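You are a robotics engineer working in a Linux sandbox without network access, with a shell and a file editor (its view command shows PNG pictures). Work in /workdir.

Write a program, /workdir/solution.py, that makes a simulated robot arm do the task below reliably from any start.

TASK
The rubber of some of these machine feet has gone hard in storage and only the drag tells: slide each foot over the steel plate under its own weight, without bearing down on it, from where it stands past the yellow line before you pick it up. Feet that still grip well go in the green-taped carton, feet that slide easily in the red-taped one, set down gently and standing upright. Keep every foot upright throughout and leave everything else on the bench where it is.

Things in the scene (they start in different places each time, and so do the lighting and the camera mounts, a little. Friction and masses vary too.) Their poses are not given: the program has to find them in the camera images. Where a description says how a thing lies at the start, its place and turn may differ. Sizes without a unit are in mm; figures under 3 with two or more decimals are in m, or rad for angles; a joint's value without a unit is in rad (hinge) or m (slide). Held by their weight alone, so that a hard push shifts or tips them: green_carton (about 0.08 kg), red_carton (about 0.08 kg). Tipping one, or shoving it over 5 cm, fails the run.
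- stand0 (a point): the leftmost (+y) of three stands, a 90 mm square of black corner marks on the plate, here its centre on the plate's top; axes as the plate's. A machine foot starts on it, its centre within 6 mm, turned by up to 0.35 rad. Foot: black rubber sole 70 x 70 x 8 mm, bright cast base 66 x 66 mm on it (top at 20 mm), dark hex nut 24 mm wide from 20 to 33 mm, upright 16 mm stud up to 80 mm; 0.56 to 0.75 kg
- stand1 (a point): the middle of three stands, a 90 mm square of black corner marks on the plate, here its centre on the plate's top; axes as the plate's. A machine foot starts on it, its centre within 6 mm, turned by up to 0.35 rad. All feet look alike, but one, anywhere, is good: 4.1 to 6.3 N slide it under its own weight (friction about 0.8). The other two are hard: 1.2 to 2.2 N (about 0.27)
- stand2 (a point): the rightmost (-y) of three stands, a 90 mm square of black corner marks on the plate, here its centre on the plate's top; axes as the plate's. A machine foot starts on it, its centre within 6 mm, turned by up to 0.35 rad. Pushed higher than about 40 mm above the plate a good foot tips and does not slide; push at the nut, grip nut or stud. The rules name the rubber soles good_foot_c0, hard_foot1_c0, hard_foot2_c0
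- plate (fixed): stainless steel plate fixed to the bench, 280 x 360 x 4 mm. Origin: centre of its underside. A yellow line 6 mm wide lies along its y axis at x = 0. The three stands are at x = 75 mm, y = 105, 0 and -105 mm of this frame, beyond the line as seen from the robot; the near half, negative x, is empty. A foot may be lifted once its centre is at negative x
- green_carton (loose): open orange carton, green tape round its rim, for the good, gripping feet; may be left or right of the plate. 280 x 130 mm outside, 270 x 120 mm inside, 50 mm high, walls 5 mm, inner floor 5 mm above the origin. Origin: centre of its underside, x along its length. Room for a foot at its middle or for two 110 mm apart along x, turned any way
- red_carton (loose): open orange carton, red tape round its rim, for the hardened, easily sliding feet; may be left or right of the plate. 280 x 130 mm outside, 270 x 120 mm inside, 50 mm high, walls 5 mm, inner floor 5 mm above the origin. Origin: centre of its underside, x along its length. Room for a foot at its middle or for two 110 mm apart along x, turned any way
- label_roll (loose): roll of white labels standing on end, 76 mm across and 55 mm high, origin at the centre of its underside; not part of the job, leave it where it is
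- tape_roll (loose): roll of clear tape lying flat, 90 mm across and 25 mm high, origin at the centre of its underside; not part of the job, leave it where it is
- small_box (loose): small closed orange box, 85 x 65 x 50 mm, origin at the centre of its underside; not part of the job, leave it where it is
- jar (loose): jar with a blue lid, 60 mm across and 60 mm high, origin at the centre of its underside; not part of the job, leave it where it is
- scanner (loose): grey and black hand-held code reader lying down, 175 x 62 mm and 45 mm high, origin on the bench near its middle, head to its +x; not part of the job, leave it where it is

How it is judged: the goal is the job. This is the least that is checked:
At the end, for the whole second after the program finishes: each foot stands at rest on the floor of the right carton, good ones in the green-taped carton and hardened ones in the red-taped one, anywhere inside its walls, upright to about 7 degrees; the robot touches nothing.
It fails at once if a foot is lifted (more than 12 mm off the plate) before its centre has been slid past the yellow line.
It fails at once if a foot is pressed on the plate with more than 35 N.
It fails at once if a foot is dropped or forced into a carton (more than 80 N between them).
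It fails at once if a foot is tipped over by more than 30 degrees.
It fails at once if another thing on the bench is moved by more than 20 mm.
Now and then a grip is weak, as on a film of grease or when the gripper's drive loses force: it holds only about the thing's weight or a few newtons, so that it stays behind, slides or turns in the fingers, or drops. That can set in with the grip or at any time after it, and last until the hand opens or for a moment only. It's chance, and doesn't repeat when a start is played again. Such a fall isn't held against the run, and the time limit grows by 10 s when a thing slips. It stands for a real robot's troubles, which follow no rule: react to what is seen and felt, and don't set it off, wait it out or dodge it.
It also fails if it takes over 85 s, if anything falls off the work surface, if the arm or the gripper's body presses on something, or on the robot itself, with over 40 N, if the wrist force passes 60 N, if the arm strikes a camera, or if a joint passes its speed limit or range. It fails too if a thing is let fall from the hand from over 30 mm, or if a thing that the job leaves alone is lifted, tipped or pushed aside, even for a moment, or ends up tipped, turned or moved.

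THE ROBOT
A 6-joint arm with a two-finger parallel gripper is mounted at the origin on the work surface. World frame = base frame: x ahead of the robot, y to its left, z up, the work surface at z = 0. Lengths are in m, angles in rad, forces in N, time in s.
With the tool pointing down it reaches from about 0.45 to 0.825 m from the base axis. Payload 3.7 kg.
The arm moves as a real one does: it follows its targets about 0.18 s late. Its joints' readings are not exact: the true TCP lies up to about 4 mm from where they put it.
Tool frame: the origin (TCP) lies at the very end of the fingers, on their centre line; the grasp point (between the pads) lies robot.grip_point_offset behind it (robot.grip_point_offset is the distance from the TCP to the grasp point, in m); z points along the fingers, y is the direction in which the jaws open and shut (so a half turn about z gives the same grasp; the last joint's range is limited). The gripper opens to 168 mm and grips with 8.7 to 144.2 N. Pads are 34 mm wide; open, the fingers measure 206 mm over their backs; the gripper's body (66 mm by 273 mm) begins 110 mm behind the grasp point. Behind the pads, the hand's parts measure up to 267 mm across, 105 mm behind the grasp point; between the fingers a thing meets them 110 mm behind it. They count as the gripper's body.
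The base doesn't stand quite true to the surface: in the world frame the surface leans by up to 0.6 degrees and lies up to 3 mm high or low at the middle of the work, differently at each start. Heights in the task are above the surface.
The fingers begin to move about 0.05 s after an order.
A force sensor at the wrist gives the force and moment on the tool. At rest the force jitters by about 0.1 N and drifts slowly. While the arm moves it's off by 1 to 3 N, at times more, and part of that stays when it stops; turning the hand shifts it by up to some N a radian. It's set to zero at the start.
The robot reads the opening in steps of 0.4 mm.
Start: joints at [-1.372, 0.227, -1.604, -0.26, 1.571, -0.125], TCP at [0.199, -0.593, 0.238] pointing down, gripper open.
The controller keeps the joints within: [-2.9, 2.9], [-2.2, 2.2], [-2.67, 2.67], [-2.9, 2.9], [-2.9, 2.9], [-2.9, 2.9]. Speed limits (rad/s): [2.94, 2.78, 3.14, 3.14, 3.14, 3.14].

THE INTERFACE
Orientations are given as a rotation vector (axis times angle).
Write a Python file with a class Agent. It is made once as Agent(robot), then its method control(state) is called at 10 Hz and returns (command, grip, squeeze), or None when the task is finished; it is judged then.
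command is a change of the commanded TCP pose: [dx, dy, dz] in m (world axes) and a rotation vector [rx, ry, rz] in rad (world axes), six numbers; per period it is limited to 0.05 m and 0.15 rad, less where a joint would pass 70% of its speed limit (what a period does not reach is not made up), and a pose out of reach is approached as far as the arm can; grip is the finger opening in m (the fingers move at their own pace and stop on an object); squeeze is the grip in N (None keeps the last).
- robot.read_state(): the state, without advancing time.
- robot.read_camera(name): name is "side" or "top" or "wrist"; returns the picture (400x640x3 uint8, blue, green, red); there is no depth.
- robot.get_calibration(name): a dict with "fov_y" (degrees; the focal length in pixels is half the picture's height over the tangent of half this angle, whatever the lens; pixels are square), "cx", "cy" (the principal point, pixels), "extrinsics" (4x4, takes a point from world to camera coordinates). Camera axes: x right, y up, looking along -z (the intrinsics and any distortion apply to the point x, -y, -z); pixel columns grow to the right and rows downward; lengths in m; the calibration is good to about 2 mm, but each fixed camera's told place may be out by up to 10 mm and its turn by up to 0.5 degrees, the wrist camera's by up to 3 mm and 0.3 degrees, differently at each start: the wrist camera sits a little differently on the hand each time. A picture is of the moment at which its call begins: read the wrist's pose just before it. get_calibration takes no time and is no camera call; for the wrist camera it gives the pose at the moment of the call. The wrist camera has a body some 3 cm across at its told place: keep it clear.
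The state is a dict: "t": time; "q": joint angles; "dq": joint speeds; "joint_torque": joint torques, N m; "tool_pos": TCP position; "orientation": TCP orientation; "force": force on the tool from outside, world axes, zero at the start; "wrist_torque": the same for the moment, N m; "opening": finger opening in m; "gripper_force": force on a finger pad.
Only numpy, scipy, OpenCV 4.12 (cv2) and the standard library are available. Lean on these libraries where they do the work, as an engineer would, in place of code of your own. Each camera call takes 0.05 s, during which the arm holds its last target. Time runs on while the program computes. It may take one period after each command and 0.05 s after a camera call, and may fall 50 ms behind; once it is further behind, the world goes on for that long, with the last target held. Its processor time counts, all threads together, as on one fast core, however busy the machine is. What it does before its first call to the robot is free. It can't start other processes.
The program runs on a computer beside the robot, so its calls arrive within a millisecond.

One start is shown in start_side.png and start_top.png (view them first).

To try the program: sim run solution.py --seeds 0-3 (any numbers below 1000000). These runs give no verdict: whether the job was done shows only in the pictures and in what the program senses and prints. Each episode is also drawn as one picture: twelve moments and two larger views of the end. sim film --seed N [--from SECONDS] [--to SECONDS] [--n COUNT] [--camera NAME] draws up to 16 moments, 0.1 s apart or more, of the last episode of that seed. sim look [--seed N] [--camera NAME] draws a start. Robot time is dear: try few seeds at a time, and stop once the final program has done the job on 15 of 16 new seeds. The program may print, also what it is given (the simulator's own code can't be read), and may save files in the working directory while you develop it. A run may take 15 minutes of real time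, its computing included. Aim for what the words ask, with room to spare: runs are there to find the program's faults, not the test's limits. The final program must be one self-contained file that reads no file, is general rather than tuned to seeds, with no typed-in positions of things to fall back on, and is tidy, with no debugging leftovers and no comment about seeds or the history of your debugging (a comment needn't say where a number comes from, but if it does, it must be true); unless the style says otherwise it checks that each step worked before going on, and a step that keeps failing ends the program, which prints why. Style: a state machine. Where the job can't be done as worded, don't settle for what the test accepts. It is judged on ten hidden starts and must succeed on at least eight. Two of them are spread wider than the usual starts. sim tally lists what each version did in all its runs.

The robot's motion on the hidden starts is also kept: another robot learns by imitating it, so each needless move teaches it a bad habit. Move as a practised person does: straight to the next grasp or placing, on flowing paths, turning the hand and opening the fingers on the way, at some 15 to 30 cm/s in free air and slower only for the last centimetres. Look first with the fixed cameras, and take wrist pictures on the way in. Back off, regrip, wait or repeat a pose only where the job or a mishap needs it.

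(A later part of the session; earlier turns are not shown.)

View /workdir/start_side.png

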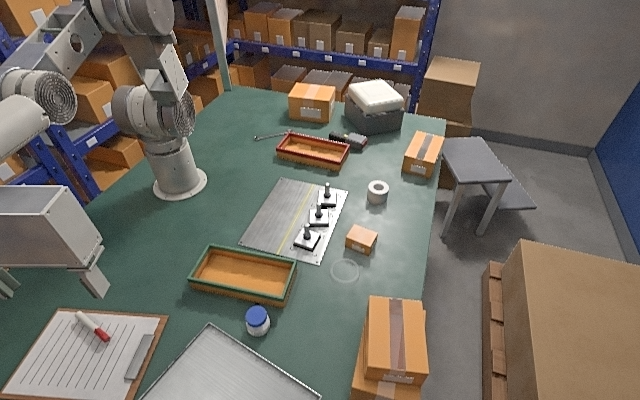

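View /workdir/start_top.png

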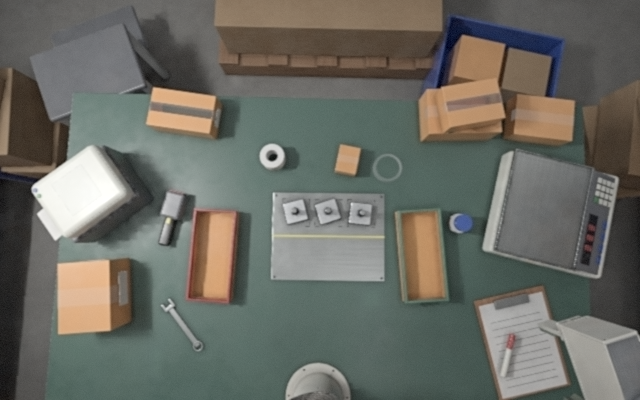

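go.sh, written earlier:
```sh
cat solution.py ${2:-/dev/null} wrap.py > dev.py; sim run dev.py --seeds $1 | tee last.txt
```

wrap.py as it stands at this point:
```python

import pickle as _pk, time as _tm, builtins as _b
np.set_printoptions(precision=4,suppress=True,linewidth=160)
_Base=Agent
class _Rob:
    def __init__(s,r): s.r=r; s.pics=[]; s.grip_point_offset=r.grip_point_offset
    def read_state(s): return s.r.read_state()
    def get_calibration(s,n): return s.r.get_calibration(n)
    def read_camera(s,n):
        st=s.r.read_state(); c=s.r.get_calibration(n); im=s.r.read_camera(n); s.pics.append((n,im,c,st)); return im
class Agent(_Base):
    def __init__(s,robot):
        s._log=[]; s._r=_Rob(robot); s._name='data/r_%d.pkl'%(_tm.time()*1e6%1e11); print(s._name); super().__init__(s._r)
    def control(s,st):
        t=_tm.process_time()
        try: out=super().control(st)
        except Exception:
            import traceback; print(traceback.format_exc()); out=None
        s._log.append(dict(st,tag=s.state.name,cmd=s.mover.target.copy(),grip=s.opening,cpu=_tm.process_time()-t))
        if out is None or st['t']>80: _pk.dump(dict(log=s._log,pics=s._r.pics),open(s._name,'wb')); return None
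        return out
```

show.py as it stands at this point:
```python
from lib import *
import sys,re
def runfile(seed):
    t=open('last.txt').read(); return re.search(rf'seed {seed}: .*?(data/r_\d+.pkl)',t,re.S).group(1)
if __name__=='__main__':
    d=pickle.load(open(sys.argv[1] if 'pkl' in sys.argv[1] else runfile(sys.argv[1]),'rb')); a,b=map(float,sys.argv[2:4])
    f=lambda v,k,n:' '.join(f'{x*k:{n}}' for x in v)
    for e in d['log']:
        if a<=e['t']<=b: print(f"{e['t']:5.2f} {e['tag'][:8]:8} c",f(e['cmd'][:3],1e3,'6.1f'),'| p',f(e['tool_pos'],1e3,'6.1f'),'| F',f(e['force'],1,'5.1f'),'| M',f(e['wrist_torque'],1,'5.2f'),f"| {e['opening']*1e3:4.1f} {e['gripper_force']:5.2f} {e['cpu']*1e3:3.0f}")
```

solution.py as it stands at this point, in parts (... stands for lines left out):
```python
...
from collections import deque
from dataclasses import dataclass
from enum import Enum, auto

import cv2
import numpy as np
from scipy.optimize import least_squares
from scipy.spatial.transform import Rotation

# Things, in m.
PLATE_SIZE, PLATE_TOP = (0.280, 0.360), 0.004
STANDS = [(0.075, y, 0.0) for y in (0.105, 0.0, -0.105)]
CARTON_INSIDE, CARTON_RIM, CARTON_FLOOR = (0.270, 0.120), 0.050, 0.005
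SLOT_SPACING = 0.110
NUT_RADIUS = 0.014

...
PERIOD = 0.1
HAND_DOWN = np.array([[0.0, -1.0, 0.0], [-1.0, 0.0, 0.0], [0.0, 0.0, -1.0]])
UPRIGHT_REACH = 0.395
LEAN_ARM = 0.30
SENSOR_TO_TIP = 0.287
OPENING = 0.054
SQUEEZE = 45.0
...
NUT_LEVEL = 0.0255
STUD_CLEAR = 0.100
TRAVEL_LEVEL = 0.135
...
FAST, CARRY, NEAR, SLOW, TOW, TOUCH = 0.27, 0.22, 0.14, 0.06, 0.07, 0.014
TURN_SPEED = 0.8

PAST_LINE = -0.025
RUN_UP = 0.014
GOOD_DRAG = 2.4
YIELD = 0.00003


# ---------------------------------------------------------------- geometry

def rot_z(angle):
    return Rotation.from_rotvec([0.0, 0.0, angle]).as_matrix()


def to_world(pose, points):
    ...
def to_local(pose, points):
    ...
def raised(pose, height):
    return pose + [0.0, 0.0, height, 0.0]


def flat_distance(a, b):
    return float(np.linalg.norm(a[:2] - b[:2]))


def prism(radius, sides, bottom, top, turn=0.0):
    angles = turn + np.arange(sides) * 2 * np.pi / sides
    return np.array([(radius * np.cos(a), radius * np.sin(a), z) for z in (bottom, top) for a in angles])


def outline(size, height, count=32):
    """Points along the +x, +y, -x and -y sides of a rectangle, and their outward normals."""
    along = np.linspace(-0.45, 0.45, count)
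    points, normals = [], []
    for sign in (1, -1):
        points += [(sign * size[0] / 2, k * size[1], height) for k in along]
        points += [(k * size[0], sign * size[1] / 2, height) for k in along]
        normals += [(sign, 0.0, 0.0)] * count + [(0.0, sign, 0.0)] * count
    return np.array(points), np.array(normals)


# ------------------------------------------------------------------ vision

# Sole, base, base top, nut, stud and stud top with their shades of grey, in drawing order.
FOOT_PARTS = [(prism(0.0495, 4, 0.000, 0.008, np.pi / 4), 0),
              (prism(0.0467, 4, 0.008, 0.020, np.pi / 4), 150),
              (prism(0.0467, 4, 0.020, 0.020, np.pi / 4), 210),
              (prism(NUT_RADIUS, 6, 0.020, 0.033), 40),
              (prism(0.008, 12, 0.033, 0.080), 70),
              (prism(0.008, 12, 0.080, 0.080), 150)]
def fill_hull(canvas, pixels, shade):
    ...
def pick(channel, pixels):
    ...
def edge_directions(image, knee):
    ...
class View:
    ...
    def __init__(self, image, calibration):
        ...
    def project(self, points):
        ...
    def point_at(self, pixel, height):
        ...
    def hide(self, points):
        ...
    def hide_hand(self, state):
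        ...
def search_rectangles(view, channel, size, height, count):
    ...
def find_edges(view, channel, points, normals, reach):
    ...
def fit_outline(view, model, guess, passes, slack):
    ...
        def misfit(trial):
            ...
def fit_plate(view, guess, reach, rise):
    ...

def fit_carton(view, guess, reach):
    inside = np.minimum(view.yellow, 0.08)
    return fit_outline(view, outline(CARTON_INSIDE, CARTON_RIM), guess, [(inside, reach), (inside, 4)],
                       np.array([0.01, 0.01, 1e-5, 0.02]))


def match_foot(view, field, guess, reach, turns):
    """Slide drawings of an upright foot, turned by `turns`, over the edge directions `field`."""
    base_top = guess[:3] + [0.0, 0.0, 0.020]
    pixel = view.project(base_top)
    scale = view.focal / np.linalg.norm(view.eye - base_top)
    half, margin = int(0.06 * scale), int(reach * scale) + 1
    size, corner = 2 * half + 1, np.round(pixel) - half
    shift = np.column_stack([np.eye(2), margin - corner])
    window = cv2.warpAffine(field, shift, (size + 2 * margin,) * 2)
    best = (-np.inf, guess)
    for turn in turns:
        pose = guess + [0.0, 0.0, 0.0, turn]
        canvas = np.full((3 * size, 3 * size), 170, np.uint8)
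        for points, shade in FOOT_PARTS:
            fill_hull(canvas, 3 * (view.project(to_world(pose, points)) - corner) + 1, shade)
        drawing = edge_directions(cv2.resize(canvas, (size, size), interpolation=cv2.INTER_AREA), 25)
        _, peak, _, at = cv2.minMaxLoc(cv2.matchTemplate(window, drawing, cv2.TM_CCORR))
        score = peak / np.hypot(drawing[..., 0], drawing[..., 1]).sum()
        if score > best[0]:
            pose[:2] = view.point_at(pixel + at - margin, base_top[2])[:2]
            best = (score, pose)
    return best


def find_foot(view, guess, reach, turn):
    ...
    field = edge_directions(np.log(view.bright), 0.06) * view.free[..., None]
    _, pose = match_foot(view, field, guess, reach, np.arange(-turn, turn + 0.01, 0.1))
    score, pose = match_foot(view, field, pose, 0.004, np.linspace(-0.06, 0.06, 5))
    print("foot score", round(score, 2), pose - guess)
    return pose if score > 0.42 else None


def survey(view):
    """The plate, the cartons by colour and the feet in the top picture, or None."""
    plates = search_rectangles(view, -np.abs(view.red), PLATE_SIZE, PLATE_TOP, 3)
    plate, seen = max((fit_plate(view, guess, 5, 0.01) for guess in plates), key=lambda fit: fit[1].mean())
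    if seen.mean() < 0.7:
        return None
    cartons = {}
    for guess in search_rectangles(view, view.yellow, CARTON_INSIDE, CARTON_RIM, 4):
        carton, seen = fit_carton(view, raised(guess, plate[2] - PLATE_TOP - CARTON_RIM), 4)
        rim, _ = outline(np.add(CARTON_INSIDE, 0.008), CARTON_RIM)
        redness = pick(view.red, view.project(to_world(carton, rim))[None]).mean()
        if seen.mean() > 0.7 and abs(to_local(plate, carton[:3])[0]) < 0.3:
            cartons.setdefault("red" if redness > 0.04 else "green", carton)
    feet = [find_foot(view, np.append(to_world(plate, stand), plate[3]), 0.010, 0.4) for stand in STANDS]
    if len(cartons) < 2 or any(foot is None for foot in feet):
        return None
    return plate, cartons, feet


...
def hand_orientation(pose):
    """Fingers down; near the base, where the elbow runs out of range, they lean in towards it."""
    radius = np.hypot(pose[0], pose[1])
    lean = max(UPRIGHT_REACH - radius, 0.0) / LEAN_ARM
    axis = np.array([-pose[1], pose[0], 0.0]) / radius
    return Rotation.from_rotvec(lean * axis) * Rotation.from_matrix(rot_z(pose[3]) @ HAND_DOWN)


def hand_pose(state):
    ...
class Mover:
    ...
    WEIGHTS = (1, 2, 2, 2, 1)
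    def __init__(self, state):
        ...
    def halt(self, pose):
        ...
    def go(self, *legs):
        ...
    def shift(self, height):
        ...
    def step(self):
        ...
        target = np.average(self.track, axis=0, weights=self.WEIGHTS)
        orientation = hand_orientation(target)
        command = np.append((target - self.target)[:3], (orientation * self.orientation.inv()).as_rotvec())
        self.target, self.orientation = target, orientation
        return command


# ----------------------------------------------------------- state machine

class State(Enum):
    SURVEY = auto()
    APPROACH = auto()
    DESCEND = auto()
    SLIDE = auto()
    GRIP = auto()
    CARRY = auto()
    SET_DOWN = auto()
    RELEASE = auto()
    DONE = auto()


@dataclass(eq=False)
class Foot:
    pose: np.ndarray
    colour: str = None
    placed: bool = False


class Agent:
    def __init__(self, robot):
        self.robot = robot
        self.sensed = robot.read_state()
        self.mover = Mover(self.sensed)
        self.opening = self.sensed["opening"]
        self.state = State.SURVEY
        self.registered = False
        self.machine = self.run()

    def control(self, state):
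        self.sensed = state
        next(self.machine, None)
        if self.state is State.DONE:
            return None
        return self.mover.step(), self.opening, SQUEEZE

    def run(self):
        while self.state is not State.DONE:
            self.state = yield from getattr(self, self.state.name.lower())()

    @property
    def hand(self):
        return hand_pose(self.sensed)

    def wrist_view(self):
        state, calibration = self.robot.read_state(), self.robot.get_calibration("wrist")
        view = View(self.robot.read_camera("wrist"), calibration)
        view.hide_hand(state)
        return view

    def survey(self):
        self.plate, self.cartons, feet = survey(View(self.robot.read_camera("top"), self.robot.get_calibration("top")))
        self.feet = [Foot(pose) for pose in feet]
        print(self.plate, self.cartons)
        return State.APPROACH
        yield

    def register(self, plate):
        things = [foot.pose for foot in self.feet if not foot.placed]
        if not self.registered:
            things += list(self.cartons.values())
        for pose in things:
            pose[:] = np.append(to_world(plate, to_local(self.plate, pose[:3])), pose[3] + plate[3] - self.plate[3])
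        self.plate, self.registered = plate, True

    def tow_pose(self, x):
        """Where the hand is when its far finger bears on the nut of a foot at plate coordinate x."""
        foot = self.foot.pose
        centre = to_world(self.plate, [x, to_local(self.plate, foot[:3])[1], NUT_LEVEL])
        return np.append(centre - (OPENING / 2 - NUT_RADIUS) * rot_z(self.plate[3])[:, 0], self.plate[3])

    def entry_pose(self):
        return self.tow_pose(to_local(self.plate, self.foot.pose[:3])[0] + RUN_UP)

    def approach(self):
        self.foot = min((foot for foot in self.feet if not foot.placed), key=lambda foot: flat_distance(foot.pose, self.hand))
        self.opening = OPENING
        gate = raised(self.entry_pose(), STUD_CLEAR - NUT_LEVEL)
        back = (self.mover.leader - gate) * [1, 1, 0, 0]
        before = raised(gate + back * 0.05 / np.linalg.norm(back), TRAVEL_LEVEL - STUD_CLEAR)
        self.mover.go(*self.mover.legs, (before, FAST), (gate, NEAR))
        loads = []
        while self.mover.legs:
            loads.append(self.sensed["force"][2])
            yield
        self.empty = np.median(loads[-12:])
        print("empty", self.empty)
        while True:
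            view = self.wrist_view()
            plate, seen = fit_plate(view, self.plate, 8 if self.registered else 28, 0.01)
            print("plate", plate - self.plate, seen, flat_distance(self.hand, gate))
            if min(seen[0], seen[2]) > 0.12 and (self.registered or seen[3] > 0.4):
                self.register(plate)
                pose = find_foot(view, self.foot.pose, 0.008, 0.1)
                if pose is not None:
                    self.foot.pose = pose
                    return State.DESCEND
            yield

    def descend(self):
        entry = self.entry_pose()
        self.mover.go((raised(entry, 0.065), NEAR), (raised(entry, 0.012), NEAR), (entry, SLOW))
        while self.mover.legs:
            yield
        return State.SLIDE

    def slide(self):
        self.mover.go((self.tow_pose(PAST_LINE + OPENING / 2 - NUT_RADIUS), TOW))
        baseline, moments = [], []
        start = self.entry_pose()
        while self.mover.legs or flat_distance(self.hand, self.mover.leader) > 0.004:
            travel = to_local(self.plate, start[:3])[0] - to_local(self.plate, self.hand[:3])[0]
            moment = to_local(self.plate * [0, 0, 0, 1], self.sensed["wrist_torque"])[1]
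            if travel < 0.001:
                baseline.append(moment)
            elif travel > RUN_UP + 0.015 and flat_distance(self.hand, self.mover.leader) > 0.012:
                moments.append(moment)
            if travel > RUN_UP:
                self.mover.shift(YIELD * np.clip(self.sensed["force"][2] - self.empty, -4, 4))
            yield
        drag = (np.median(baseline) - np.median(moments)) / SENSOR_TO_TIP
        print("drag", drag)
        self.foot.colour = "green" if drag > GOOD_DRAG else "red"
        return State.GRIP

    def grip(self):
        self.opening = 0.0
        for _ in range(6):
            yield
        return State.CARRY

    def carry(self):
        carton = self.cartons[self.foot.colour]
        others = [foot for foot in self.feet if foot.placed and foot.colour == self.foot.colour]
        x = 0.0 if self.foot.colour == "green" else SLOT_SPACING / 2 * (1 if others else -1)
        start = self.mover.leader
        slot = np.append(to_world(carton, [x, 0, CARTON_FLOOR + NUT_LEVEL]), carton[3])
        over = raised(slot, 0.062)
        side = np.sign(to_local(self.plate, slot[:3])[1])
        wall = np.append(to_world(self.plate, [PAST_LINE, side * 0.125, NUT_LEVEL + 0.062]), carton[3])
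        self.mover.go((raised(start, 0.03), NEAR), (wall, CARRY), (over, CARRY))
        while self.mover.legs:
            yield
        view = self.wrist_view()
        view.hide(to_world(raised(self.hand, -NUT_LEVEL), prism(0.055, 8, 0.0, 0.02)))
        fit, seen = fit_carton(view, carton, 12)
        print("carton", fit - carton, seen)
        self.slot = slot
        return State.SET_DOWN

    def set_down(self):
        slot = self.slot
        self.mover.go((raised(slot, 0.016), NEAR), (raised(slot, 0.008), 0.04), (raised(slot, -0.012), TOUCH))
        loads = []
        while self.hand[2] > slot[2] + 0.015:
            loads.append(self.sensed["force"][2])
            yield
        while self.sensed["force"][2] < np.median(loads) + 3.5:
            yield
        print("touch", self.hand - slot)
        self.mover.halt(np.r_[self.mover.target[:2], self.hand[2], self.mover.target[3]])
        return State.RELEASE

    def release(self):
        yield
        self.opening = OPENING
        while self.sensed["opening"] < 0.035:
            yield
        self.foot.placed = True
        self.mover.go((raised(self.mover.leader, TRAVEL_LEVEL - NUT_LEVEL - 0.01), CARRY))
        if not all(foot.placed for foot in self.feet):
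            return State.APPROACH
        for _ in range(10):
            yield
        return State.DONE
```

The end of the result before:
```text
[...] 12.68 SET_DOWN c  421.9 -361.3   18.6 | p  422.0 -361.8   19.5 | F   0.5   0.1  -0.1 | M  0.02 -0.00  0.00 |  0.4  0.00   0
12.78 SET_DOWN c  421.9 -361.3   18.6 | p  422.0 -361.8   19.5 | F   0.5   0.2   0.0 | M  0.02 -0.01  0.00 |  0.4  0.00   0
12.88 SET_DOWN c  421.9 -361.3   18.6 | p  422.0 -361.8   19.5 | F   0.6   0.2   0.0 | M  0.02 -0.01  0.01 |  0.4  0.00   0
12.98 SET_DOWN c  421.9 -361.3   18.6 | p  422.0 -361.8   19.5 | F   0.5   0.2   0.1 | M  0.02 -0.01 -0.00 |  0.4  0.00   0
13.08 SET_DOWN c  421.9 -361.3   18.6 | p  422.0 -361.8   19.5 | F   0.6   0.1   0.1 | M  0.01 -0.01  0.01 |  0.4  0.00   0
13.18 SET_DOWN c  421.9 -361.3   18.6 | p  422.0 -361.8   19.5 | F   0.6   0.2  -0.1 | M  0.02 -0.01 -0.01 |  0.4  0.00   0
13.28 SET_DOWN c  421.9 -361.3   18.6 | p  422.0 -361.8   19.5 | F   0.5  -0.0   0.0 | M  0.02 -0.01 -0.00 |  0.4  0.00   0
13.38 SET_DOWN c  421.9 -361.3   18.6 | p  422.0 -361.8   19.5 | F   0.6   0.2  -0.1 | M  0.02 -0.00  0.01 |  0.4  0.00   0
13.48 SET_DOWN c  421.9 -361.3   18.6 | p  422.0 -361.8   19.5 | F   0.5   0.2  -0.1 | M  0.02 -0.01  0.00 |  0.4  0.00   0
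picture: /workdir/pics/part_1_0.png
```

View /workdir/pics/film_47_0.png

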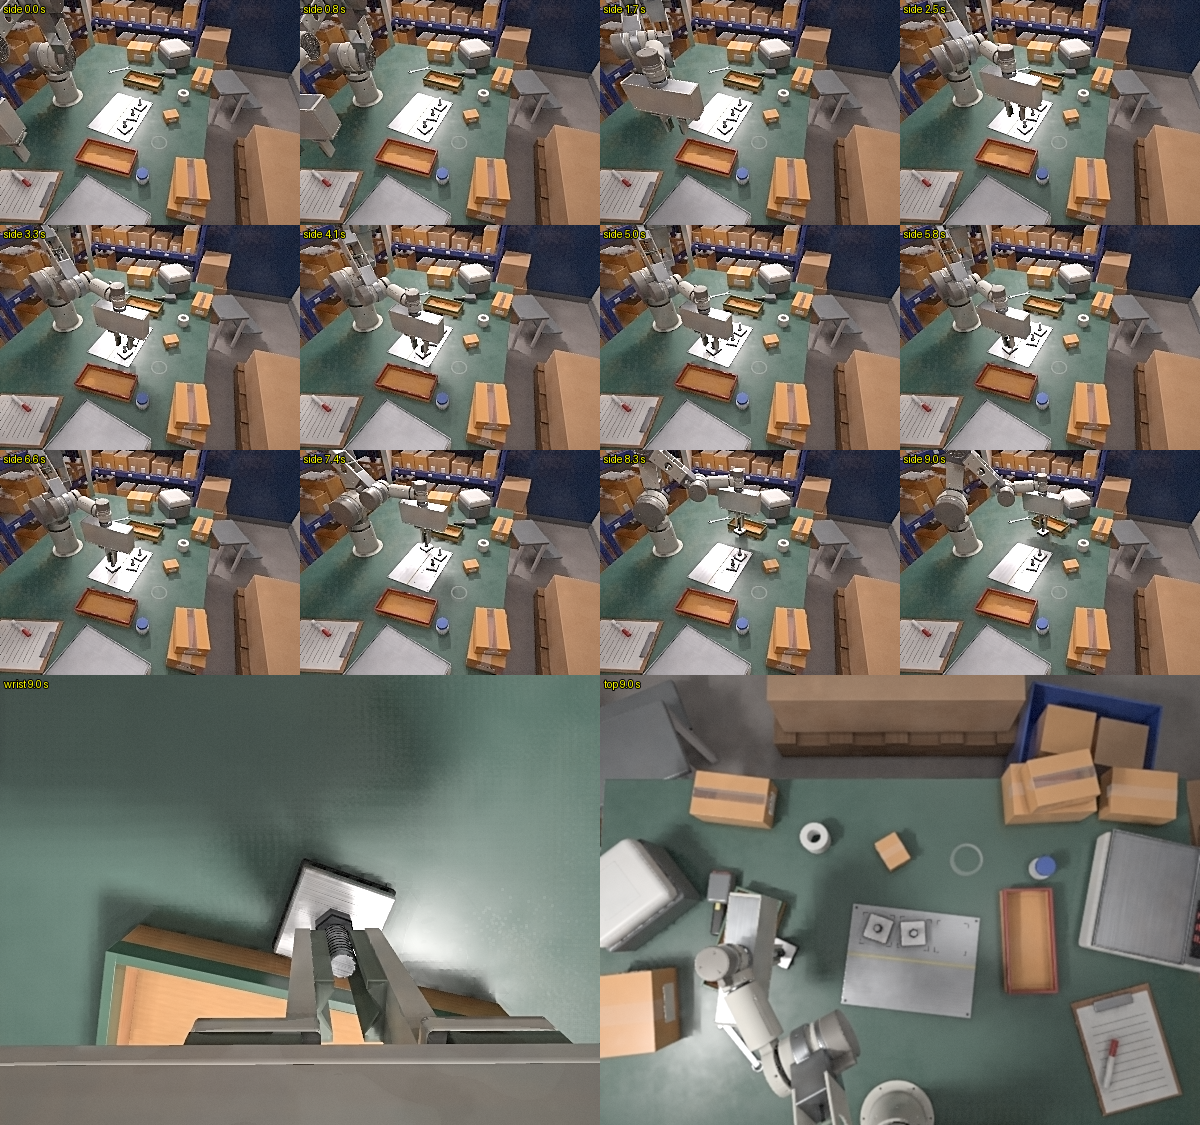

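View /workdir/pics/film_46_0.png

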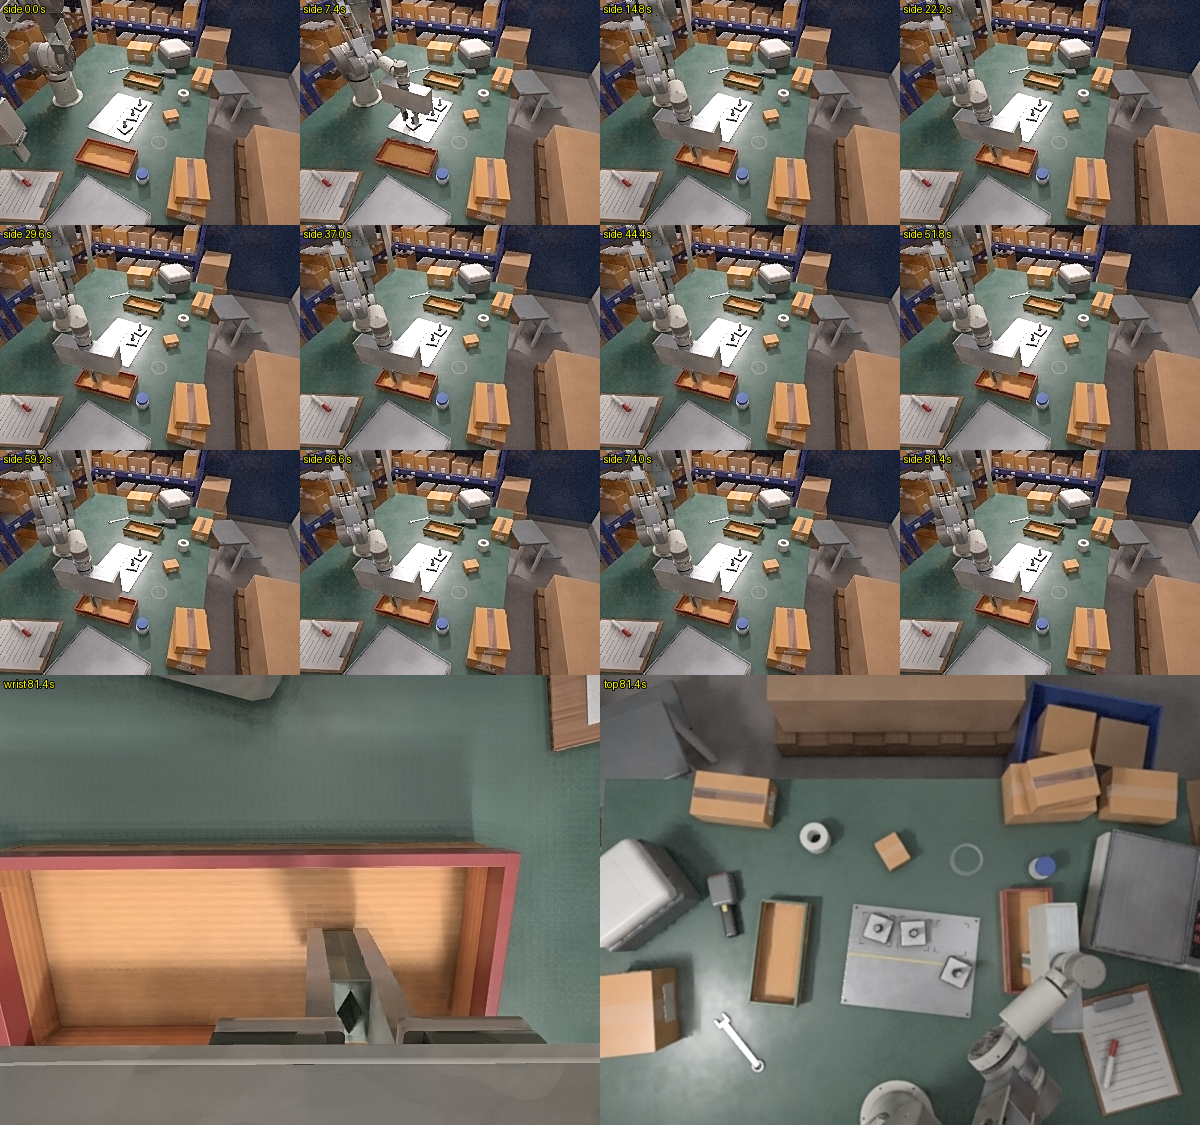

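```bash
cd /workdir; python3 - <<'E'
s=open('solution.py').read()
head=s[:s.index('# Things, in m.')]
mid=s[s.index('# ---------------------------------------------------------------- geometry'):s.index('# ----------------------------------------------------------- state machine')]
consts='''# The things on the bench, in m and N.
PLATE_SIZE, PLATE_TOP = (0.280, 0.360), 0.004
STANDS = [(0.075, y, 0.0) for y in (0.105, 0.0, -0.105)]
CARTON_INSIDE, CARTON_RIM, CARTON_FLOOR = (0.270, 0.120), 0.050, 0.005
FOOT_HEIGHT, NUT_TOP, NUT_RADIUS = 0.080, 0.033, 0.014
FOOT_WEIGHT = 6.4

# The arm and the hand, in s, m and N.
PERIOD = 0.1
HAND_DOWN = np.array([[0.0, -1.0, 0.0], [-1.0, 0.0, 0.0], [0.0, 0.0, -1.0]])
SENSOR_TO_TIP = 0.287
OPENING = 0.054
NUT_OPENING = (0.0185, 0.030)   # what the grooved pads read on the nut; less on the stud
EMPTY_OPENING = 0.008
SQUEEZE = 20.0                  # ample for the weight, yet a foot that meets something can give way

# Heights of the fingertips above the surface a foot stands on, in m.
NUT_LEVEL = 0.025
CARRY_LEVEL = 0.088
STUD_CLEAR = 0.100
TRAVEL_LEVEL = 0.135

# Speeds, in m/s and rad/s.
FAST, CARRY, NEAR, SLOW, TOW, TOUCH = 0.27, 0.21, 0.14, 0.06, 0.055, 0.014
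TURN_SPEED = 0.8

# The drag test.
PAST_LINE = -0.025              # plate x at which a foot is picked up
NUT_PLAY = OPENING / 2 - 0.011  # how far the open hand leads a nut that its far finger bears on
RUN_UP = 0.010
GOOD_FRICTION = 0.40
GIVE, GIVE_RATE = 8e-5, 3e-5    # the hand rises by so many m per N of load, at once and per period

# Carrying and setting down.
SLOT_SPACING, SLOT_LIMIT = 0.110, 0.085
FOOT_BERTH = 0.095              # between the centres of a carried foot and a standing one
OVER_WALL, OFF_WALL = 0.080, 0.125  # a foot's distance from a carton's centre line
MAX_HAND_YAW = 0.3              # keeps the long gripper body away from things beside the cartons
BUMP = 6.0

MAX_PICTURES = 8
MAX_MISHAPS = 6


'''
mid=mid.replace('''    radius = np.hypot(pose[0], pose[1])
    lean = max(UPRIGHT_REACH - radius, 0.0) / LEAN_ARM
''','''    radius = np.hypot(pose[0], pose[1])
    upright_reach = 0.402 - 0.3 * pose[2]
    lean = max(upright_reach - radius, 0.0) / 0.33
''')
mid=mid.replace('''def match_foot(view, field, guess, reach, turns):''','''def locate_carton(view, guess):
    """The carton's pose in a wrist picture, allowing for its having been nudged sideways, or None."""
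    for offset in (0.0, 0.02, -0.02, 0.04, -0.04):
        pose, seen = fit_carton(view, guess + [0.0, offset, 0.0, 0.0], 12)
        print("carton", pose - guess, seen)
        if max(seen[1], seen[3]) > 0.35 and max(seen[0], seen[2]) > 0.3:
            return pose
    return None


def match_foot(view, field, guess, reach, turns):''')
mid=mid.replace('''    window = cv2.warpAffine(field, shift, (size + 2 * margin,) * 2)
''','''    window, free = (cv2.warpAffine(image, shift, (size + 2 * margin,) * 2) for image in (field, view.free))
''').replace('''        _, peak, _, at = cv2.minMaxLoc(cv2.matchTemplate(window, drawing, cv2.TM_CCORR))
        score = peak / np.hypot(drawing[..., 0], drawing[..., 1]).sum()
''','''        ink = np.hypot(drawing[..., 0], drawing[..., 1])
        visible = np.maximum(cv2.matchTemplate(free, ink, cv2.TM_CCORR), 0.6 * ink.sum())
        _, score, _, at = cv2.minMaxLoc(cv2.matchTemplate(window, drawing, cv2.TM_CCORR) / visible)
''')
mid=mid.replace("def survey(view):","def survey_bench(view):")
mid=mid.replace('''def prism(''','''def square_turn(angle):
    """The smallest turn that leaves a square looking as if it were turned by `angle`."""
    return (angle + np.pi / 4) % (np.pi / 2) - np.pi / 4


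def prism(''').replace("prism(NUT_RADIUS, 6, 0.020, 0.033)","prism(NUT_RADIUS, 6, 0.020, NUT_TOP)").replace("prism(0.008, 12, 0.033, 0.080)","prism(0.008, 12, NUT_TOP, FOOT_HEIGHT)").replace("prism(0.008, 12, 0.080, 0.080)","prism(0.008, 12, FOOT_HEIGHT, FOOT_HEIGHT)")
tail='''# ----------------------------------------------------------- state machine

class State(Enum):
    SURVEY = auto()     # find the plate, the feet and the cartons from above
    APPROACH = auto()   # travel to just above a foot and sight it with the wrist camera
    DESCEND = auto()    # lower the open fingers round its nut
    SLIDE = auto()      # tow it past the line and measure the drag
    GRIP = auto()
    CARRY = auto()
    SET_DOWN = auto()
    RELEASE = auto()    # let go, and see where the foot stands
    RESCUE = auto()     # the foot is slipping: stop over clear ground and lower it
    SEARCH = auto()     # the foot is not where it should be: rise and look for it
    FINISH = auto()
    DONE = auto()


class GiveUp(Exception):
    """A step keeps failing, and the job cannot go on."""


@dataclass(eq=False)
class Foot:
    pose: np.ndarray        # of the centre of its sole
    colour: str = None      # of its carton, once its drag is known
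    placed: bool = False
    mishaps: int = 0


class Agent:
    """Each state is a generator that yields once a period and returns the next state."""

    def __init__(self, robot):
        self.robot = robot
        self.sensed = robot.read_state()
        self.mover = Mover(self.sensed)
        self.opening = self.sensed["opening"]
        self.plate, self.cartons, self.feet = None, {}, []
        self.registered = False     # whether the survey has been corrected by the wrist camera
        self.foot = None            # the foot being worked on
        self.slot = None            # the hand's pose when that foot stands in its carton
        self.no_load = 0.0          # the vertical force reading of the empty hand
        self.state = State.SURVEY
        self.machine = self.run()

    def control(self, state):
        self.sensed = state
        next(self.machine, None)
        if self.state is State.DONE:
            return None
        return self.mover.step(), self.opening, SQUEEZE

    def run(self):
        try:
            while self.state is not State.DONE:
                self.state = yield from getattr(self, self.state.name.lower())()
        except GiveUp as reason:
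            print(f"Stopped in {self.state.name}: {reason}")
            self.state = State.DONE

    # What is sensed and known.

    @property
    def hand(self):
        return hand_pose(self.sensed)

    @property
    def load(self):
        """The upward force on the hand."""
        return self.sensed["force"][2] - self.no_load

    @property
    def carton(self):
        return self.cartons[self.foot.colour]

    def holds_nut(self):
        low, high = NUT_OPENING
        return low < self.sensed["opening"] < high and self.sensed["gripper_force"] > 0.5 * SQUEEZE

    def wrist_view(self):
        state, calibration = self.robot.read_state(), self.robot.get_calibration("wrist")
        view = View(self.robot.read_camera("wrist"), calibration)
        view.hide_hand(state)
        return view

    def grounded(self, pose):
        """`pose` at the height of the plate, carton floor or bench under it."""
        height = self.plate[2] - (0.0 if within(self.plate, PLATE_SIZE, pose) else PLATE_TOP)
        for carton in self.cartons.values():
            if within(carton, CARTON_INSIDE, pose):
                height = carton[2] + CARTON_FLOOR
        return raised(pose, height - pose[2])

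    def needs_slide(self):
        pose = self.foot.pose
        short = within(self.plate, PLATE_SIZE, pose) and to_local(self.plate, pose[:3])[0] > PAST_LINE / 3
        return self.foot.colour is None or short

    def nut_pose(self, lead=0.0):
        """The hand round the foot's nut, jaws along the plate's x axis, `lead` towards the line."""
        return np.append(self.foot.pose[:3] + rot_z(self.plate[3]) @ [-lead, 0.0, NUT_LEVEL], self.plate[3])

    def entry_pose(self):
        return self.nut_pose(NUT_PLAY - RUN_UP if self.needs_slide() else 0.0)

    def register(self, plate):
        """Take over the plate's pose from the wrist camera, and move what was seen with it."""
        things = [foot.pose for foot in self.feet if not foot.placed]
        if not self.registered:
            things += self.cartons.values()
        for pose in things:
            pose[:] = np.append(to_world(plate, to_local(self.plate, pose[:3])), pose[3] + plate[3] - self.plate[3])
        self.plate, self.registered = plate, True

    def sight_foot(self, view, reach, turn):
        """Update the foot's pose from a wrist picture, and say whether it was seen upright."""
        for other in self.feet:
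            if other is not self.foot:
                view.hide(to_world(other.pose, prism(0.03, 8, 0.0, NUT_TOP)))
        pose = find_foot(view, self.foot.pose, reach, turn)
        if pose is not None:
            self.foot.pose = pose
        return pose is not None

    def mishap(self, what, state):
        print(f"{self.sensed['t']:.1f} s: {what}")
        self.foot.mishaps += 1
        if self.foot.mishaps > MAX_MISHAPS:
            raise GiveUp(f"too many mishaps with one foot, the last: {what}")
        return state

    def next_foot(self):
        waiting = [foot for foot in self.feet if not foot.placed]
        if not waiting:
            return State.FINISH
        self.foot = min(waiting, key=lambda foot: flat_distance(foot.pose, self.hand))
        return State.APPROACH

    def follow(self):
        """Wait for the leader to reach the end of its legs; the hand is then still on its way."""
        while self.mover.legs:
            yield

    def settle(self):
        yield from self.follow()
        for _ in range(7):
            if np.linalg.norm((self.hand - self.mover.leader)[:3]) < 0.004:
                return
            yield

    # The states.

    def survey(self):
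        for _ in range(MAX_PICTURES):
            scene = survey_bench(View(self.robot.read_camera("top"), self.robot.get_calibration("top")))
            if scene is not None:
                self.plate, self.cartons, poses = scene
                self.feet = [Foot(pose) for pose in poses]
                return self.next_foot()
            yield
        raise GiveUp("the top camera does not show the plate, three feet and both cartons")

    def approach(self):
        self.opening = OPENING
        gate = raised(self.entry_pose(), STUD_CLEAR - NUT_LEVEL)
        back = (self.mover.leader - gate) * [1, 1, 0, 0]
        brow = raised(gate + back * 0.05 / max(np.linalg.norm(back), 0.05), TRAVEL_LEVEL - STUD_CLEAR)
        self.mover.go((brow, FAST), (gate, NEAR))
        readings = []
        while self.mover.legs:
            yield
            readings.append(self.sensed["force"][2])
        if self.foot.colour is None:
            self.no_load = np.median(readings[-12:])
        for _ in range(MAX_PICTURES):
            view = self.wrist_view()
            if self.foot.colour is None:
                plate, seen = fit_plate(view, self.plate, 8 if self.registered else 28, 0.01)
                print("plate", plate - self.plate, seen, flat_distance(self.hand, gate))
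                if min(seen[0], seen[2]) > 0.08 and (self.registered or seen[3] > 0.4):
                    self.register(plate)
            if self.registered and self.sight_foot(view, 0.008, 0.1):
                return State.DESCEND
            yield
        if not self.registered:
            raise GiveUp("the wrist camera does not show the plate's edges")
        return self.mishap("the foot is not where it was", State.SEARCH)

    def descend(self):
        entry = self.entry_pose()
        height = self.mover.leader[2] - entry[2]
        self.mover.go(*[(raised(entry, level), NEAR) for level in (0.065, 0.012) if level < height], (entry, SLOW))
        while self.mover.legs or (not self.needs_slide() and self.hand[2] > entry[2] + 0.004):
            yield
            if self.load > BUMP:
                return self.bumped()
        return State.SLIDE if self.needs_slide() else State.GRIP

    def bumped(self):
        self.mover.halt(raised(self.hand, 0.005))
        return self.mishap("a finger bumped into something", State.SEARCH)

    def slide(self):
        start = self.entry_pose()
        distance = to_local(self.plate, self.foot.pose[:3])[0] - PAST_LINE
        end = self.nut_pose(distance)
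        self.mover.go((end, TOW))
        free_moments, samples = [], []
        smoothed = 0.0
        while self.mover.legs or flat_distance(self.hand, end) > 0.005:
            moment = (self.sensed["wrist_torque"] @ rot_z(self.plate[3]))[1]
            travel = distance + RUN_UP - NUT_PLAY - flat_distance(self.hand, end)
            if self.hand[2] > start[2] + 0.006 and not samples:
                free_moments.append(moment)
            elif travel > RUN_UP:
                # Finger friction would press the foot down or lift it, so the hand gives way.
                change = 0.5 * (np.clip(self.load, -4, 4) - smoothed)
                smoothed += change
                self.mover.shift(GIVE * change + GIVE_RATE * smoothed)
                if travel > RUN_UP + 0.012 and flat_distance(self.hand, end) > 0.010:
                    samples.append((moment, self.load))
            if np.linalg.norm(self.sensed["force"]) > 3 * BUMP:
                return self.bumped()
            yield
        self.foot.pose[:2] = end[:2]
        if self.foot.colour is None:
            # The moment is far steadier than the force while the arm moves.
            moment, load = np.mean(samples, axis=0)
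            drag = (np.median(free_moments) - moment) / SENSOR_TO_TIP
            if drag < 0.4:
                return self.mishap("no drag was felt", State.SEARCH)
            friction = drag / (FOOT_WEIGHT + load)
            self.foot.colour = "green" if friction > GOOD_FRICTION else "red"
            print(f"drag {drag:.1f} N, load {load:.1f} N, friction {friction:.2f}: {self.foot.colour} carton")
        return State.GRIP

    def grip(self):
        self.opening = 0.0
        yield
        self.sight_foot(self.wrist_view(), 0.02, 0.3)
        before = np.inf
        while abs(before - self.sensed["opening"]) > 0.002:
            before = self.sensed["opening"]
            yield
        self.foot.pose[:2] = self.hand[:2]
        if self.holds_nut():
            return State.CARRY
        if EMPTY_OPENING < self.sensed["opening"] < NUT_OPENING[0]:
            self.foot.pose[2] -= 0.004
        return self.mishap("the grip on the nut did not hold", State.RELEASE)

    def choose_slot(self):
        """The hand's pose for standing the foot square in a free part of its carton."""
        taken = [to_local(self.carton, foot.pose[:3])[0] for foot in self.feet
                 if foot.placed and foot.colour == self.foot.colour]
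        if taken:
            x = np.clip(taken[0] - np.copysign(SLOT_SPACING, taken[0]), -SLOT_LIMIT, SLOT_LIMIT)
        elif self.foot.colour == "red":
            x = np.copysign(SLOT_SPACING / 2, to_local(self.carton, self.foot.pose[:3])[0])
        else:
            x = 0.0
        yaw = self.plate[3] + square_turn(self.carton[3] - self.foot.pose[3])
        return np.append(to_world(self.carton, [x, 0.0, CARTON_FLOOR + NUT_LEVEL]),
                         np.clip(yaw, -MAX_HAND_YAW, MAX_HAND_YAW))

    def way_round(self, start, goal):
        """A corner, if one is needed, that takes the carried foot round those still standing."""
        a, b = to_local(self.plate, [start[:3], goal[:3]])
        corners = []
        for foot in self.feet:
            x, y, _ = to_local(self.plate, foot.pose[:3])
            corner = [x - FOOT_BERTH, y + np.copysign(0.03, b[1] - a[1]), b[2]]
            share = (corner[1] - a[1]) / (b[1] - a[1])
            if foot.colour is None and 0 < share < 1 and a[0] + share * (b[0] - a[0]) > corner[0]:
                corners.append((share, np.append(to_world(self.plate, corner), start[3])))
        return [max(corners, key=lambda corner: corner[0])[1]] if corners else []

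    def carry(self):
        start = self.mover.leader
        self.slot = self.choose_slot()
        over = raised(self.slot, CARRY_LEVEL - NUT_LEVEL)
        way = self.way_round(start, over) + [over]
        run = np.clip(abs(to_local(self.carton, start[:3])[1]) - 0.15, 0.0, 0.06)
        top = start + (way[0] - start) * min(run / flat_distance(start, way[0]), 1.0)
        top[2] = over[2]
        self.mover.go((raised(start, 0.025), NEAR), (top, CARRY if run > 0.03 else NEAR), *[(pose, CARRY) for pose in way])
        pictures = 0
        while pictures < MAX_PICTURES:
            yield
            if not self.holds_nut():
                return self.mishap("the foot slipped while carried", State.RESCUE)
            if not self.mover.legs:
                pictures += 1
                view = self.wrist_view()
                view.hide(to_world(raised(self.hand, -NUT_LEVEL), prism(0.052, 8, 0.0, 0.02)))
                carton = locate_carton(view, self.carton)
                if carton is not None:
                    self.slot[:3] = to_world(carton, to_local(self.carton, self.slot[:3]))
                    self.carton[:] = carton
                    return State.SET_DOWN
        if self.foot.mishaps:
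            raise GiveUp("the wrist camera does not show the carton, which may have been moved")
        return State.SET_DOWN

    def set_down(self):
        slot = self.slot
        self.mover.go((raised(slot, 0.055), NEAR), (raised(slot, 0.015), NEAR), (raised(slot, 0.007), 0.04),
                      (raised(slot, -0.014), TOUCH))
        while self.mover.legs:
            yield
            near_floor = self.hand[2] < slot[2] + 0.012
            if near_floor and self.load > -1.5:
                self.stop_descent()
                self.foot.pose = self.grounded(np.append(slot[:3], self.foot.pose[3] + slot[3] - self.plate[3]))
                return State.RELEASE
            if not self.holds_nut():
                self.stop_descent()
                return self.mishap("the foot slipped while lowered", State.RESCUE)
            if self.load > BUMP:
                self.mover.halt(raised(self.hand, 0.005))
                self.foot.pose[:2], self.foot.pose[3] = self.hand[:2], self.foot.pose[3]
                return self.mishap("the foot bumped into something", State.CARRY)
        raise GiveUp("the carton's floor was not felt")

    def stop_descent(self):
        self.mover.halt(raised(self.mover.target, self.hand[2] - self.mover.target[2]))

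    def rescue(self):
        stop = self.mover.target.copy()
        lost_at = self.hand
        side = to_local(self.carton, lost_at[:3])[1]
        if abs(side) < OVER_WALL:
            stop[:2] = self.slot[:2]
        else:
            x, y, z = to_local(self.carton, stop[:3])
            stop[:3] = to_world(self.carton, [x, np.copysign(max(abs(y), OFF_WALL), side), z])
            stop[2] = min(stop[2], lost_at[2] + 0.005)
        self.mover.halt(stop if abs(side) >= OVER_WALL else self.mover.target)
        self.mover.go((stop, CARRY))
        held_to = lost_at
        for _ in range(4):
            yield
        yield from self.settle()
        ground = self.grounded(stop)
        self.mover.go((raised(ground, min(FOOT_HEIGHT + 0.004, stop[2] - ground[2])), SLOW),
                      (raised(ground, NUT_LEVEL - 0.012), TOUCH))
        while self.load < -1.5:
            if not self.mover.legs:
                raise GiveUp("no ground was felt under the slipping foot")
            yield
        self.stop_descent()
        if self.sensed["opening"] > EMPTY_OPENING:
            held_to = self.hand
        self.foot.pose = self.grounded(np.append(held_to[:3], self.foot.pose[3] + held_to[3] - self.plate[3]))
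        return State.RELEASE if self.sensed["opening"] > EMPTY_OPENING else State.SEARCH

    def release(self):
        self.opening = OPENING
        for _ in range(10):
            yield
            if self.sensed["opening"] > self.opening - 0.025:
                break
        else:
            raise GiveUp("the fingers do not open")
        home = within(self.carton, CARTON_INSIDE, self.foot.pose)
        if home:
            self.mover.go((raised(self.grounded(self.mover.leader), TRAVEL_LEVEL - 0.01), CARRY))
        yield
        yield from self.follow()
        if not self.sight_foot(self.wrist_view(), 0.012, 0.4):
            return self.mishap("the foot is not seen standing between the fingers", State.SEARCH)
        self.foot.placed = home
        return self.next_foot() if home else State.DESCEND

    def search(self):
        self.opening = OPENING
        for level, reach in ((TRAVEL_LEVEL, 0.06), (0.2, 0.11)):
            lookout = np.append(self.foot.pose[:3] + [0.0, reach / 2, level], self.plate[3])
            self.mover.go((raised(self.mover.leader, max(level - 0.02 + self.foot.pose[2] - self.mover.leader[2], 0)), NEAR),
                          (lookout, NEAR))
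            yield from self.settle()
            view = self.wrist_view()
            if self.sight_foot(view, reach, 0.8):
                self.foot.pose = self.grounded(self.foot.pose)
                self.sight_foot(view, 0.008, 0.1)
                self.foot.placed = self.foot.colour is not None and within(self.carton, CARTON_INSIDE, self.foot.pose)
                return self.next_foot() if self.foot.placed else State.APPROACH
        raise GiveUp("the foot is not standing upright anywhere near where it was lost")

    def finish(self):
        yield from self.settle()
        print("All three feet stand in their cartons.")
        return State.DONE
'''
mid=mid.replace('''def square_turn(''','''def within(rectangle, size, pose):
    return bool(np.all(np.abs(to_local(rectangle, pose[:3])[:2]) < np.divide(size, 2)))


def square_turn(''')
open('solution.py','w').write(head+consts+mid+tail)
E
cat > wrap.py <<'E'

import pickle as _pk, time as _tm
np.set_printoptions(precision=4,suppress=True,linewidth=160)
_Base=Agent
class _Rob:
    def __init__(s,r,f): s.r=r; s.f=f; s.grip_point_offset=r.grip_point_offset
    def read_state(s): return s.r.read_state()
    def get_calibration(s,n): return s.r.get_calibration(n)
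    def read_camera(s,n):
        st=s.r.read_state(); c=s.r.get_calibration(n); im=s.r.read_camera(n); _pk.dump(('pics',(n,im,c,st,s.a.state.name,None if s.a.foot is None else s.a.foot.pose.copy())),s.f); return im
class Agent(_Base):
    def __init__(s,robot):
        name='data/r_%d.pkl'%(_tm.time()*1e6%1e11); print(name); s._f=open(name,'wb'); s._r=_Rob(robot,s._f); s._r.a=s; super().__init__(s._r)
    def control(s,st):
        t=_tm.process_time()
        try: out=super().control(st)
        except Exception:
            import traceback; print(traceback.format_exc()); out=None
        if out is not None and 'inject' in globals(): out=inject(s,st,out)
        _pk.dump(('log',dict(st,tag=s.state.name,cmd=s.mover.target.copy(),grip=s.opening,no_load=s.no_load,cpu=_tm.process_time()-t)),s._f); s._f.flush()
        return out
E
cat >> lib.py <<'E'
def loadrun(f):
    d=dict(log=[],pics=[]); h=open(f,'rb')
    while True:
        try: k,v=pickle.load(h)
        except Exception: return d
        d[k].append(v)
E
sed -i "s/d=pickle.load(open(sys.argv\[1\] if 'pkl' in sys.argv\[1\] else runfile(sys.argv\[1\]),'rb'))/d=loadrun(sys.argv[1] if 'pkl' in sys.argv[1] else runfile(sys.argv[1]))/" show.py
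sh go.sh 2-5
```

```text
seed 2: ran (32.38 s, 0.23 s of it while the program computed)
  peaks (forces smoothed over 0.04 s; joint_speed as a share of its limit): {'wrist_N': 17.07, 'joint_speed': 0.24}
  printed:
    data/r_14313756549.pkl
    foot score 0.72 [ 0.    0.    0.   -0.26]
    foot score 0.71 [-0.0032 -0.      0.     -0.3   ]
    foot score 0.66 [-0.      0.0032  0.      0.07  ]
    plate [-0.0112  0.0006 -0.0122  0.0056] [0.2812 0.     0.4062 1.    ] 0.046073744117638565
    foot score 0.8 [ 0.0021 -0.0002  0.      0.03  ]
    drag 1.0 N, load 0.9 N, friction 0.14: red carton
    foot score 0.67 [ 0.0151 -0.0037  0.     -0.03  ]
    carton [-0.001   0.0011  0.      0.0041] [0.     0.     0.5938 0.5312]
    foot score 0.75 [ 0.0008 -0.0001  0.     -0.    ]
    plate [ 0.0007 -0.0014  0.001  -0.0004] [0.625 0.5   0.625 0.   ] 0.04517364795885635
    foot score 0.69 [0.0001 0.001  0.     0.    ]
    drag 3.9 N, load 1.7 N, friction 0.48: green carton
    foot score 0.7 [0.014  0.0001 0.     0.03  ]
    carton [-0.0013  0.001  -0.      0.0107] [0.9062 0.3125 0.     0.9375]
    foot score 0.72 [ 0. -0.  0. -0.]
    plate [-0.0006  0.0011 -0.0006  0.0008] [0.5625 0.     0.7188 1.    ] 0.036480351532430864
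    foot score 0.73 [ 0.0022  0.002   0.     -0.03  ]
    drag 0.9 N, load -0.1 N, friction 0.15: red carton
    foot score 0.72 [ 0.0145 -0.0022  0.      0.    ]
    carton [0.0014 0.0002 0.     0.0051] [0.875  0.     0.2188 0.5   ]
    foot score 0.77 [ 0.0008  0.0002  0.     -0.    ]
    All three feet stand in their cartons.
seed 3: ran (29.59 s, 0.24 s of it while the program computed)
  peaks (forces smoothed over 0.04 s; joint_speed as a share of its limit): {'wrist_N': 17.48, 'joint_speed': 0.22}
  printed:
    data/r_14313757112.pkl
    foot score 0.73 [-0.0032 -0.0001  0.     -0.26  ]
    foot score 0.7 [ 0.0001 -0.0032  0.     -0.    ]
    foot score 0.73 [-0.0032 -0.0001  0.      0.3   ]
    plate [-0.0038  0.007  -0.0032  0.005 ] [0.2812 0.     0.4062 1.    ] 0.03281137045463172
    foot score 0.83 [-0.001 -0.     0.     0.03 ]
    drag 1.2 N, load 0.5 N, friction 0.17: red carton
    foot score 0.76 [ 0.0154 -0.0004  0.     -0.03  ]
    carton [ 0.0006  0.0021 -0.      0.0217] [0.     0.4062 0.7812 0.5   ]
    foot score 0.75 [ 0.0012 -0.002   0.     -0.    ]
    plate [ 0.0002 -0.0008  0.     -0.0005] [0.5    0.     0.6875 1.    ] 0.04353256334230871
    foot score 0.8 [0.001  0.0011 0.     0.03  ]
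    drag 2.7 N, load 0.0 N, friction 0.42: green carton
    foot score 0.74 [ 0.0147 -0.0012  0.     -0.03  ]
    carton [ 0.0022 -0.0034 -0.      0.0054] [0.5    0.     0.4375 0.5312]
    foot score 0.75 [ 0.0015 -0.001   0.     -0.    ]
    plate [ 0.0007 -0.0008  0.0004  0.0011] [0.625  0.5312 0.5938 0.    ] 0.04348956486305021
    foot score 0.75 [0.0019 0.001  0.     0.03  ]
    drag 0.9 N, load -0.1 N, friction 0.15: red carton
    foot score 0.77 [ 0.0153  0.0004  0.     -0.03  ]
    carton [-0.0012  0.0016 -0.     -0.0136] [1.     0.     0.     0.8438]
    foot score 0.72 [ 0.0013 -0.0013  0.      0.03  ]
    All three feet stand in their cartons.
seed 4: ran (31.57 s, 0.23 s of it while the program computed)
  peaks (forces smoothed over 0.04 s; joint_speed as a share of its limit): {'wrist_N': 12.27, 'joint_speed': 0.25}
  printed:
    data/r_14313756335.pkl
    foot score 0.7 [-0.      0.0032  0.     -0.03  ]
    foot score 0.72 [ 0.0031  0.      0.     -0.1   ]
    foot score 0.72 [ 0.  -0.   0.  -0.2]
    plate [ 0.0003 -0.0056  0.0057  0.013 ] [0.25   0.     0.4062 1.    ] 0.039245012187354086
    foot score 0.79 [ 0.0018 -0.0012  0.     -0.03  ]
    drag 0.9 N, load 0.5 N, friction 0.14: red carton
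    foot score 0.73 [ 0.0159 -0.0023  0.     -0.03  ]
    carton [-0.0034 -0.0001 -0.     -0.0152] [1.     0.3438 0.     0.5938]
    foot score 0.73 [ 0.0012 -0.0014  0.      0.03  ]
    plate [ 0.0005 -0.0007 -0.0001  0.0012] [0.4688 0.     0.7188 1.    ] 0.035266550775013554
    foot score 0.75 [ 0.001  -0.0001  0.      0.    ]
    drag 1.4 N, load 0.9 N, friction 0.20: red carton
    foot score 0.67 [ 0.0145 -0.0021  0.      0.    ]
    carton [ 0.0007 -0.0006 -0.      0.0076] [0.9688 0.     0.     1.    ]
    foot score 0.73 [ 0.0009 -0.0008  0.     -0.    ]
    plate [ 0.0008 -0.0001 -0.0001  0.0006] [0.5938 0.     0.8125 0.    ] 0.03921486270502403
    foot score 0.75 [ 0.0009 -0.0022  0.      0.    ]
    drag 4.6 N, load 2.1 N, friction 0.54: green carton
    foot score 0.67 [ 0.0153 -0.0014  0.      0.    ]
    carton [ 0.0019 -0.0042 -0.     -0.0071] [0.5312 0.     0.     0.5625]
    foot score 0.7 [ 0.0015  0.001   0.     -0.    ]
    All three feet stand in their cartons.
seed 5: ran (32.98 s, 0.23 s of it while the program computed)
  peaks (forces smoothed over 0.04 s; joint_speed as a share of its limit): {'wrist_N': 16.95, 'joint_speed': 0.2}
  printed:
    data/r_14313756385.pkl
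    foot score 0.74 [0.0001 0.0032 0.     0.26  ]
    foot score 0.72 [-0.0031  0.0032  0.     -0.33  ]
    foot score 0.74 [-0.0032 -0.0031  0.     -0.17  ]
    plate [-0.0039 -0.0031  0.0049  0.0083] [0.3125 0.     0.375  1.    ] 0.04335614099546173
    foot score 0.82 [ 0.0012  0.0031  0.     -0.03  ]
    drag 4.4 N, load 1.0 N, friction 0.59: green carton
    foot score 0.69 [ 0.0154 -0.0015  0.      0.    ]
    6.8 s: the foot slipped while carried
    foot score 0.72 [-0.0007  0.      0.     -0.    ]
    foot score 0.71 [0. 0. 0. 0.]
    carton [ 0.0006  0.0044 -0.     -0.0049] [1.   0.   0.   0.75]
    foot score 0.72 [ 0.0004 -0.0016  0.     -0.    ]
    plate [-0.      0.      0.0006  0.0013] [0.5938 0.     0.7188 1.    ] 0.039018543962398955
    foot score 0.78 [0.0011 0.001  0.     0.    ]
    drag 1.1 N, load 1.4 N, friction 0.14: red carton
    foot score 0.73 [ 0.0154 -0.0008  0.      0.    ]
    carton [ 0.0019 -0.0016  0.      0.0085] [0.6875 0.     0.     0.5   ]
    foot score 0.76 [ 0.0005  0.001   0.     -0.    ]
    plate [ 0.0005 -0.0005  0.0009 -0.0015] [0.5938 0.5625 0.5938 0.    ] 0.043477509826402215
    foot score 0.72 [ 0.    0.    0.   -0.03]
    drag 1.2 N, load 0.8 N, friction 0.17: red carton
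    foot score 0.76 [0.0147 0.0008 0.     0.    ]
    carton [-0.0018  0.001   0.      0.0009] [0.     0.     0.6875 0.5312]
    foot score 0.76 [ 0.0006  0.0034  0.     -0.    ]
    All three feet stand in their cartons.
seed 2 drawn, picture: /workdir/pics/film_51_2.png
seed 3 drawn, picture: /workdir/pics/film_51_3.png
seed 4 drawn, picture: /workdir/pics/film_51_4.png
seed 5 drawn, picture: /workdir/pics/film_51_5.png
4 run
```

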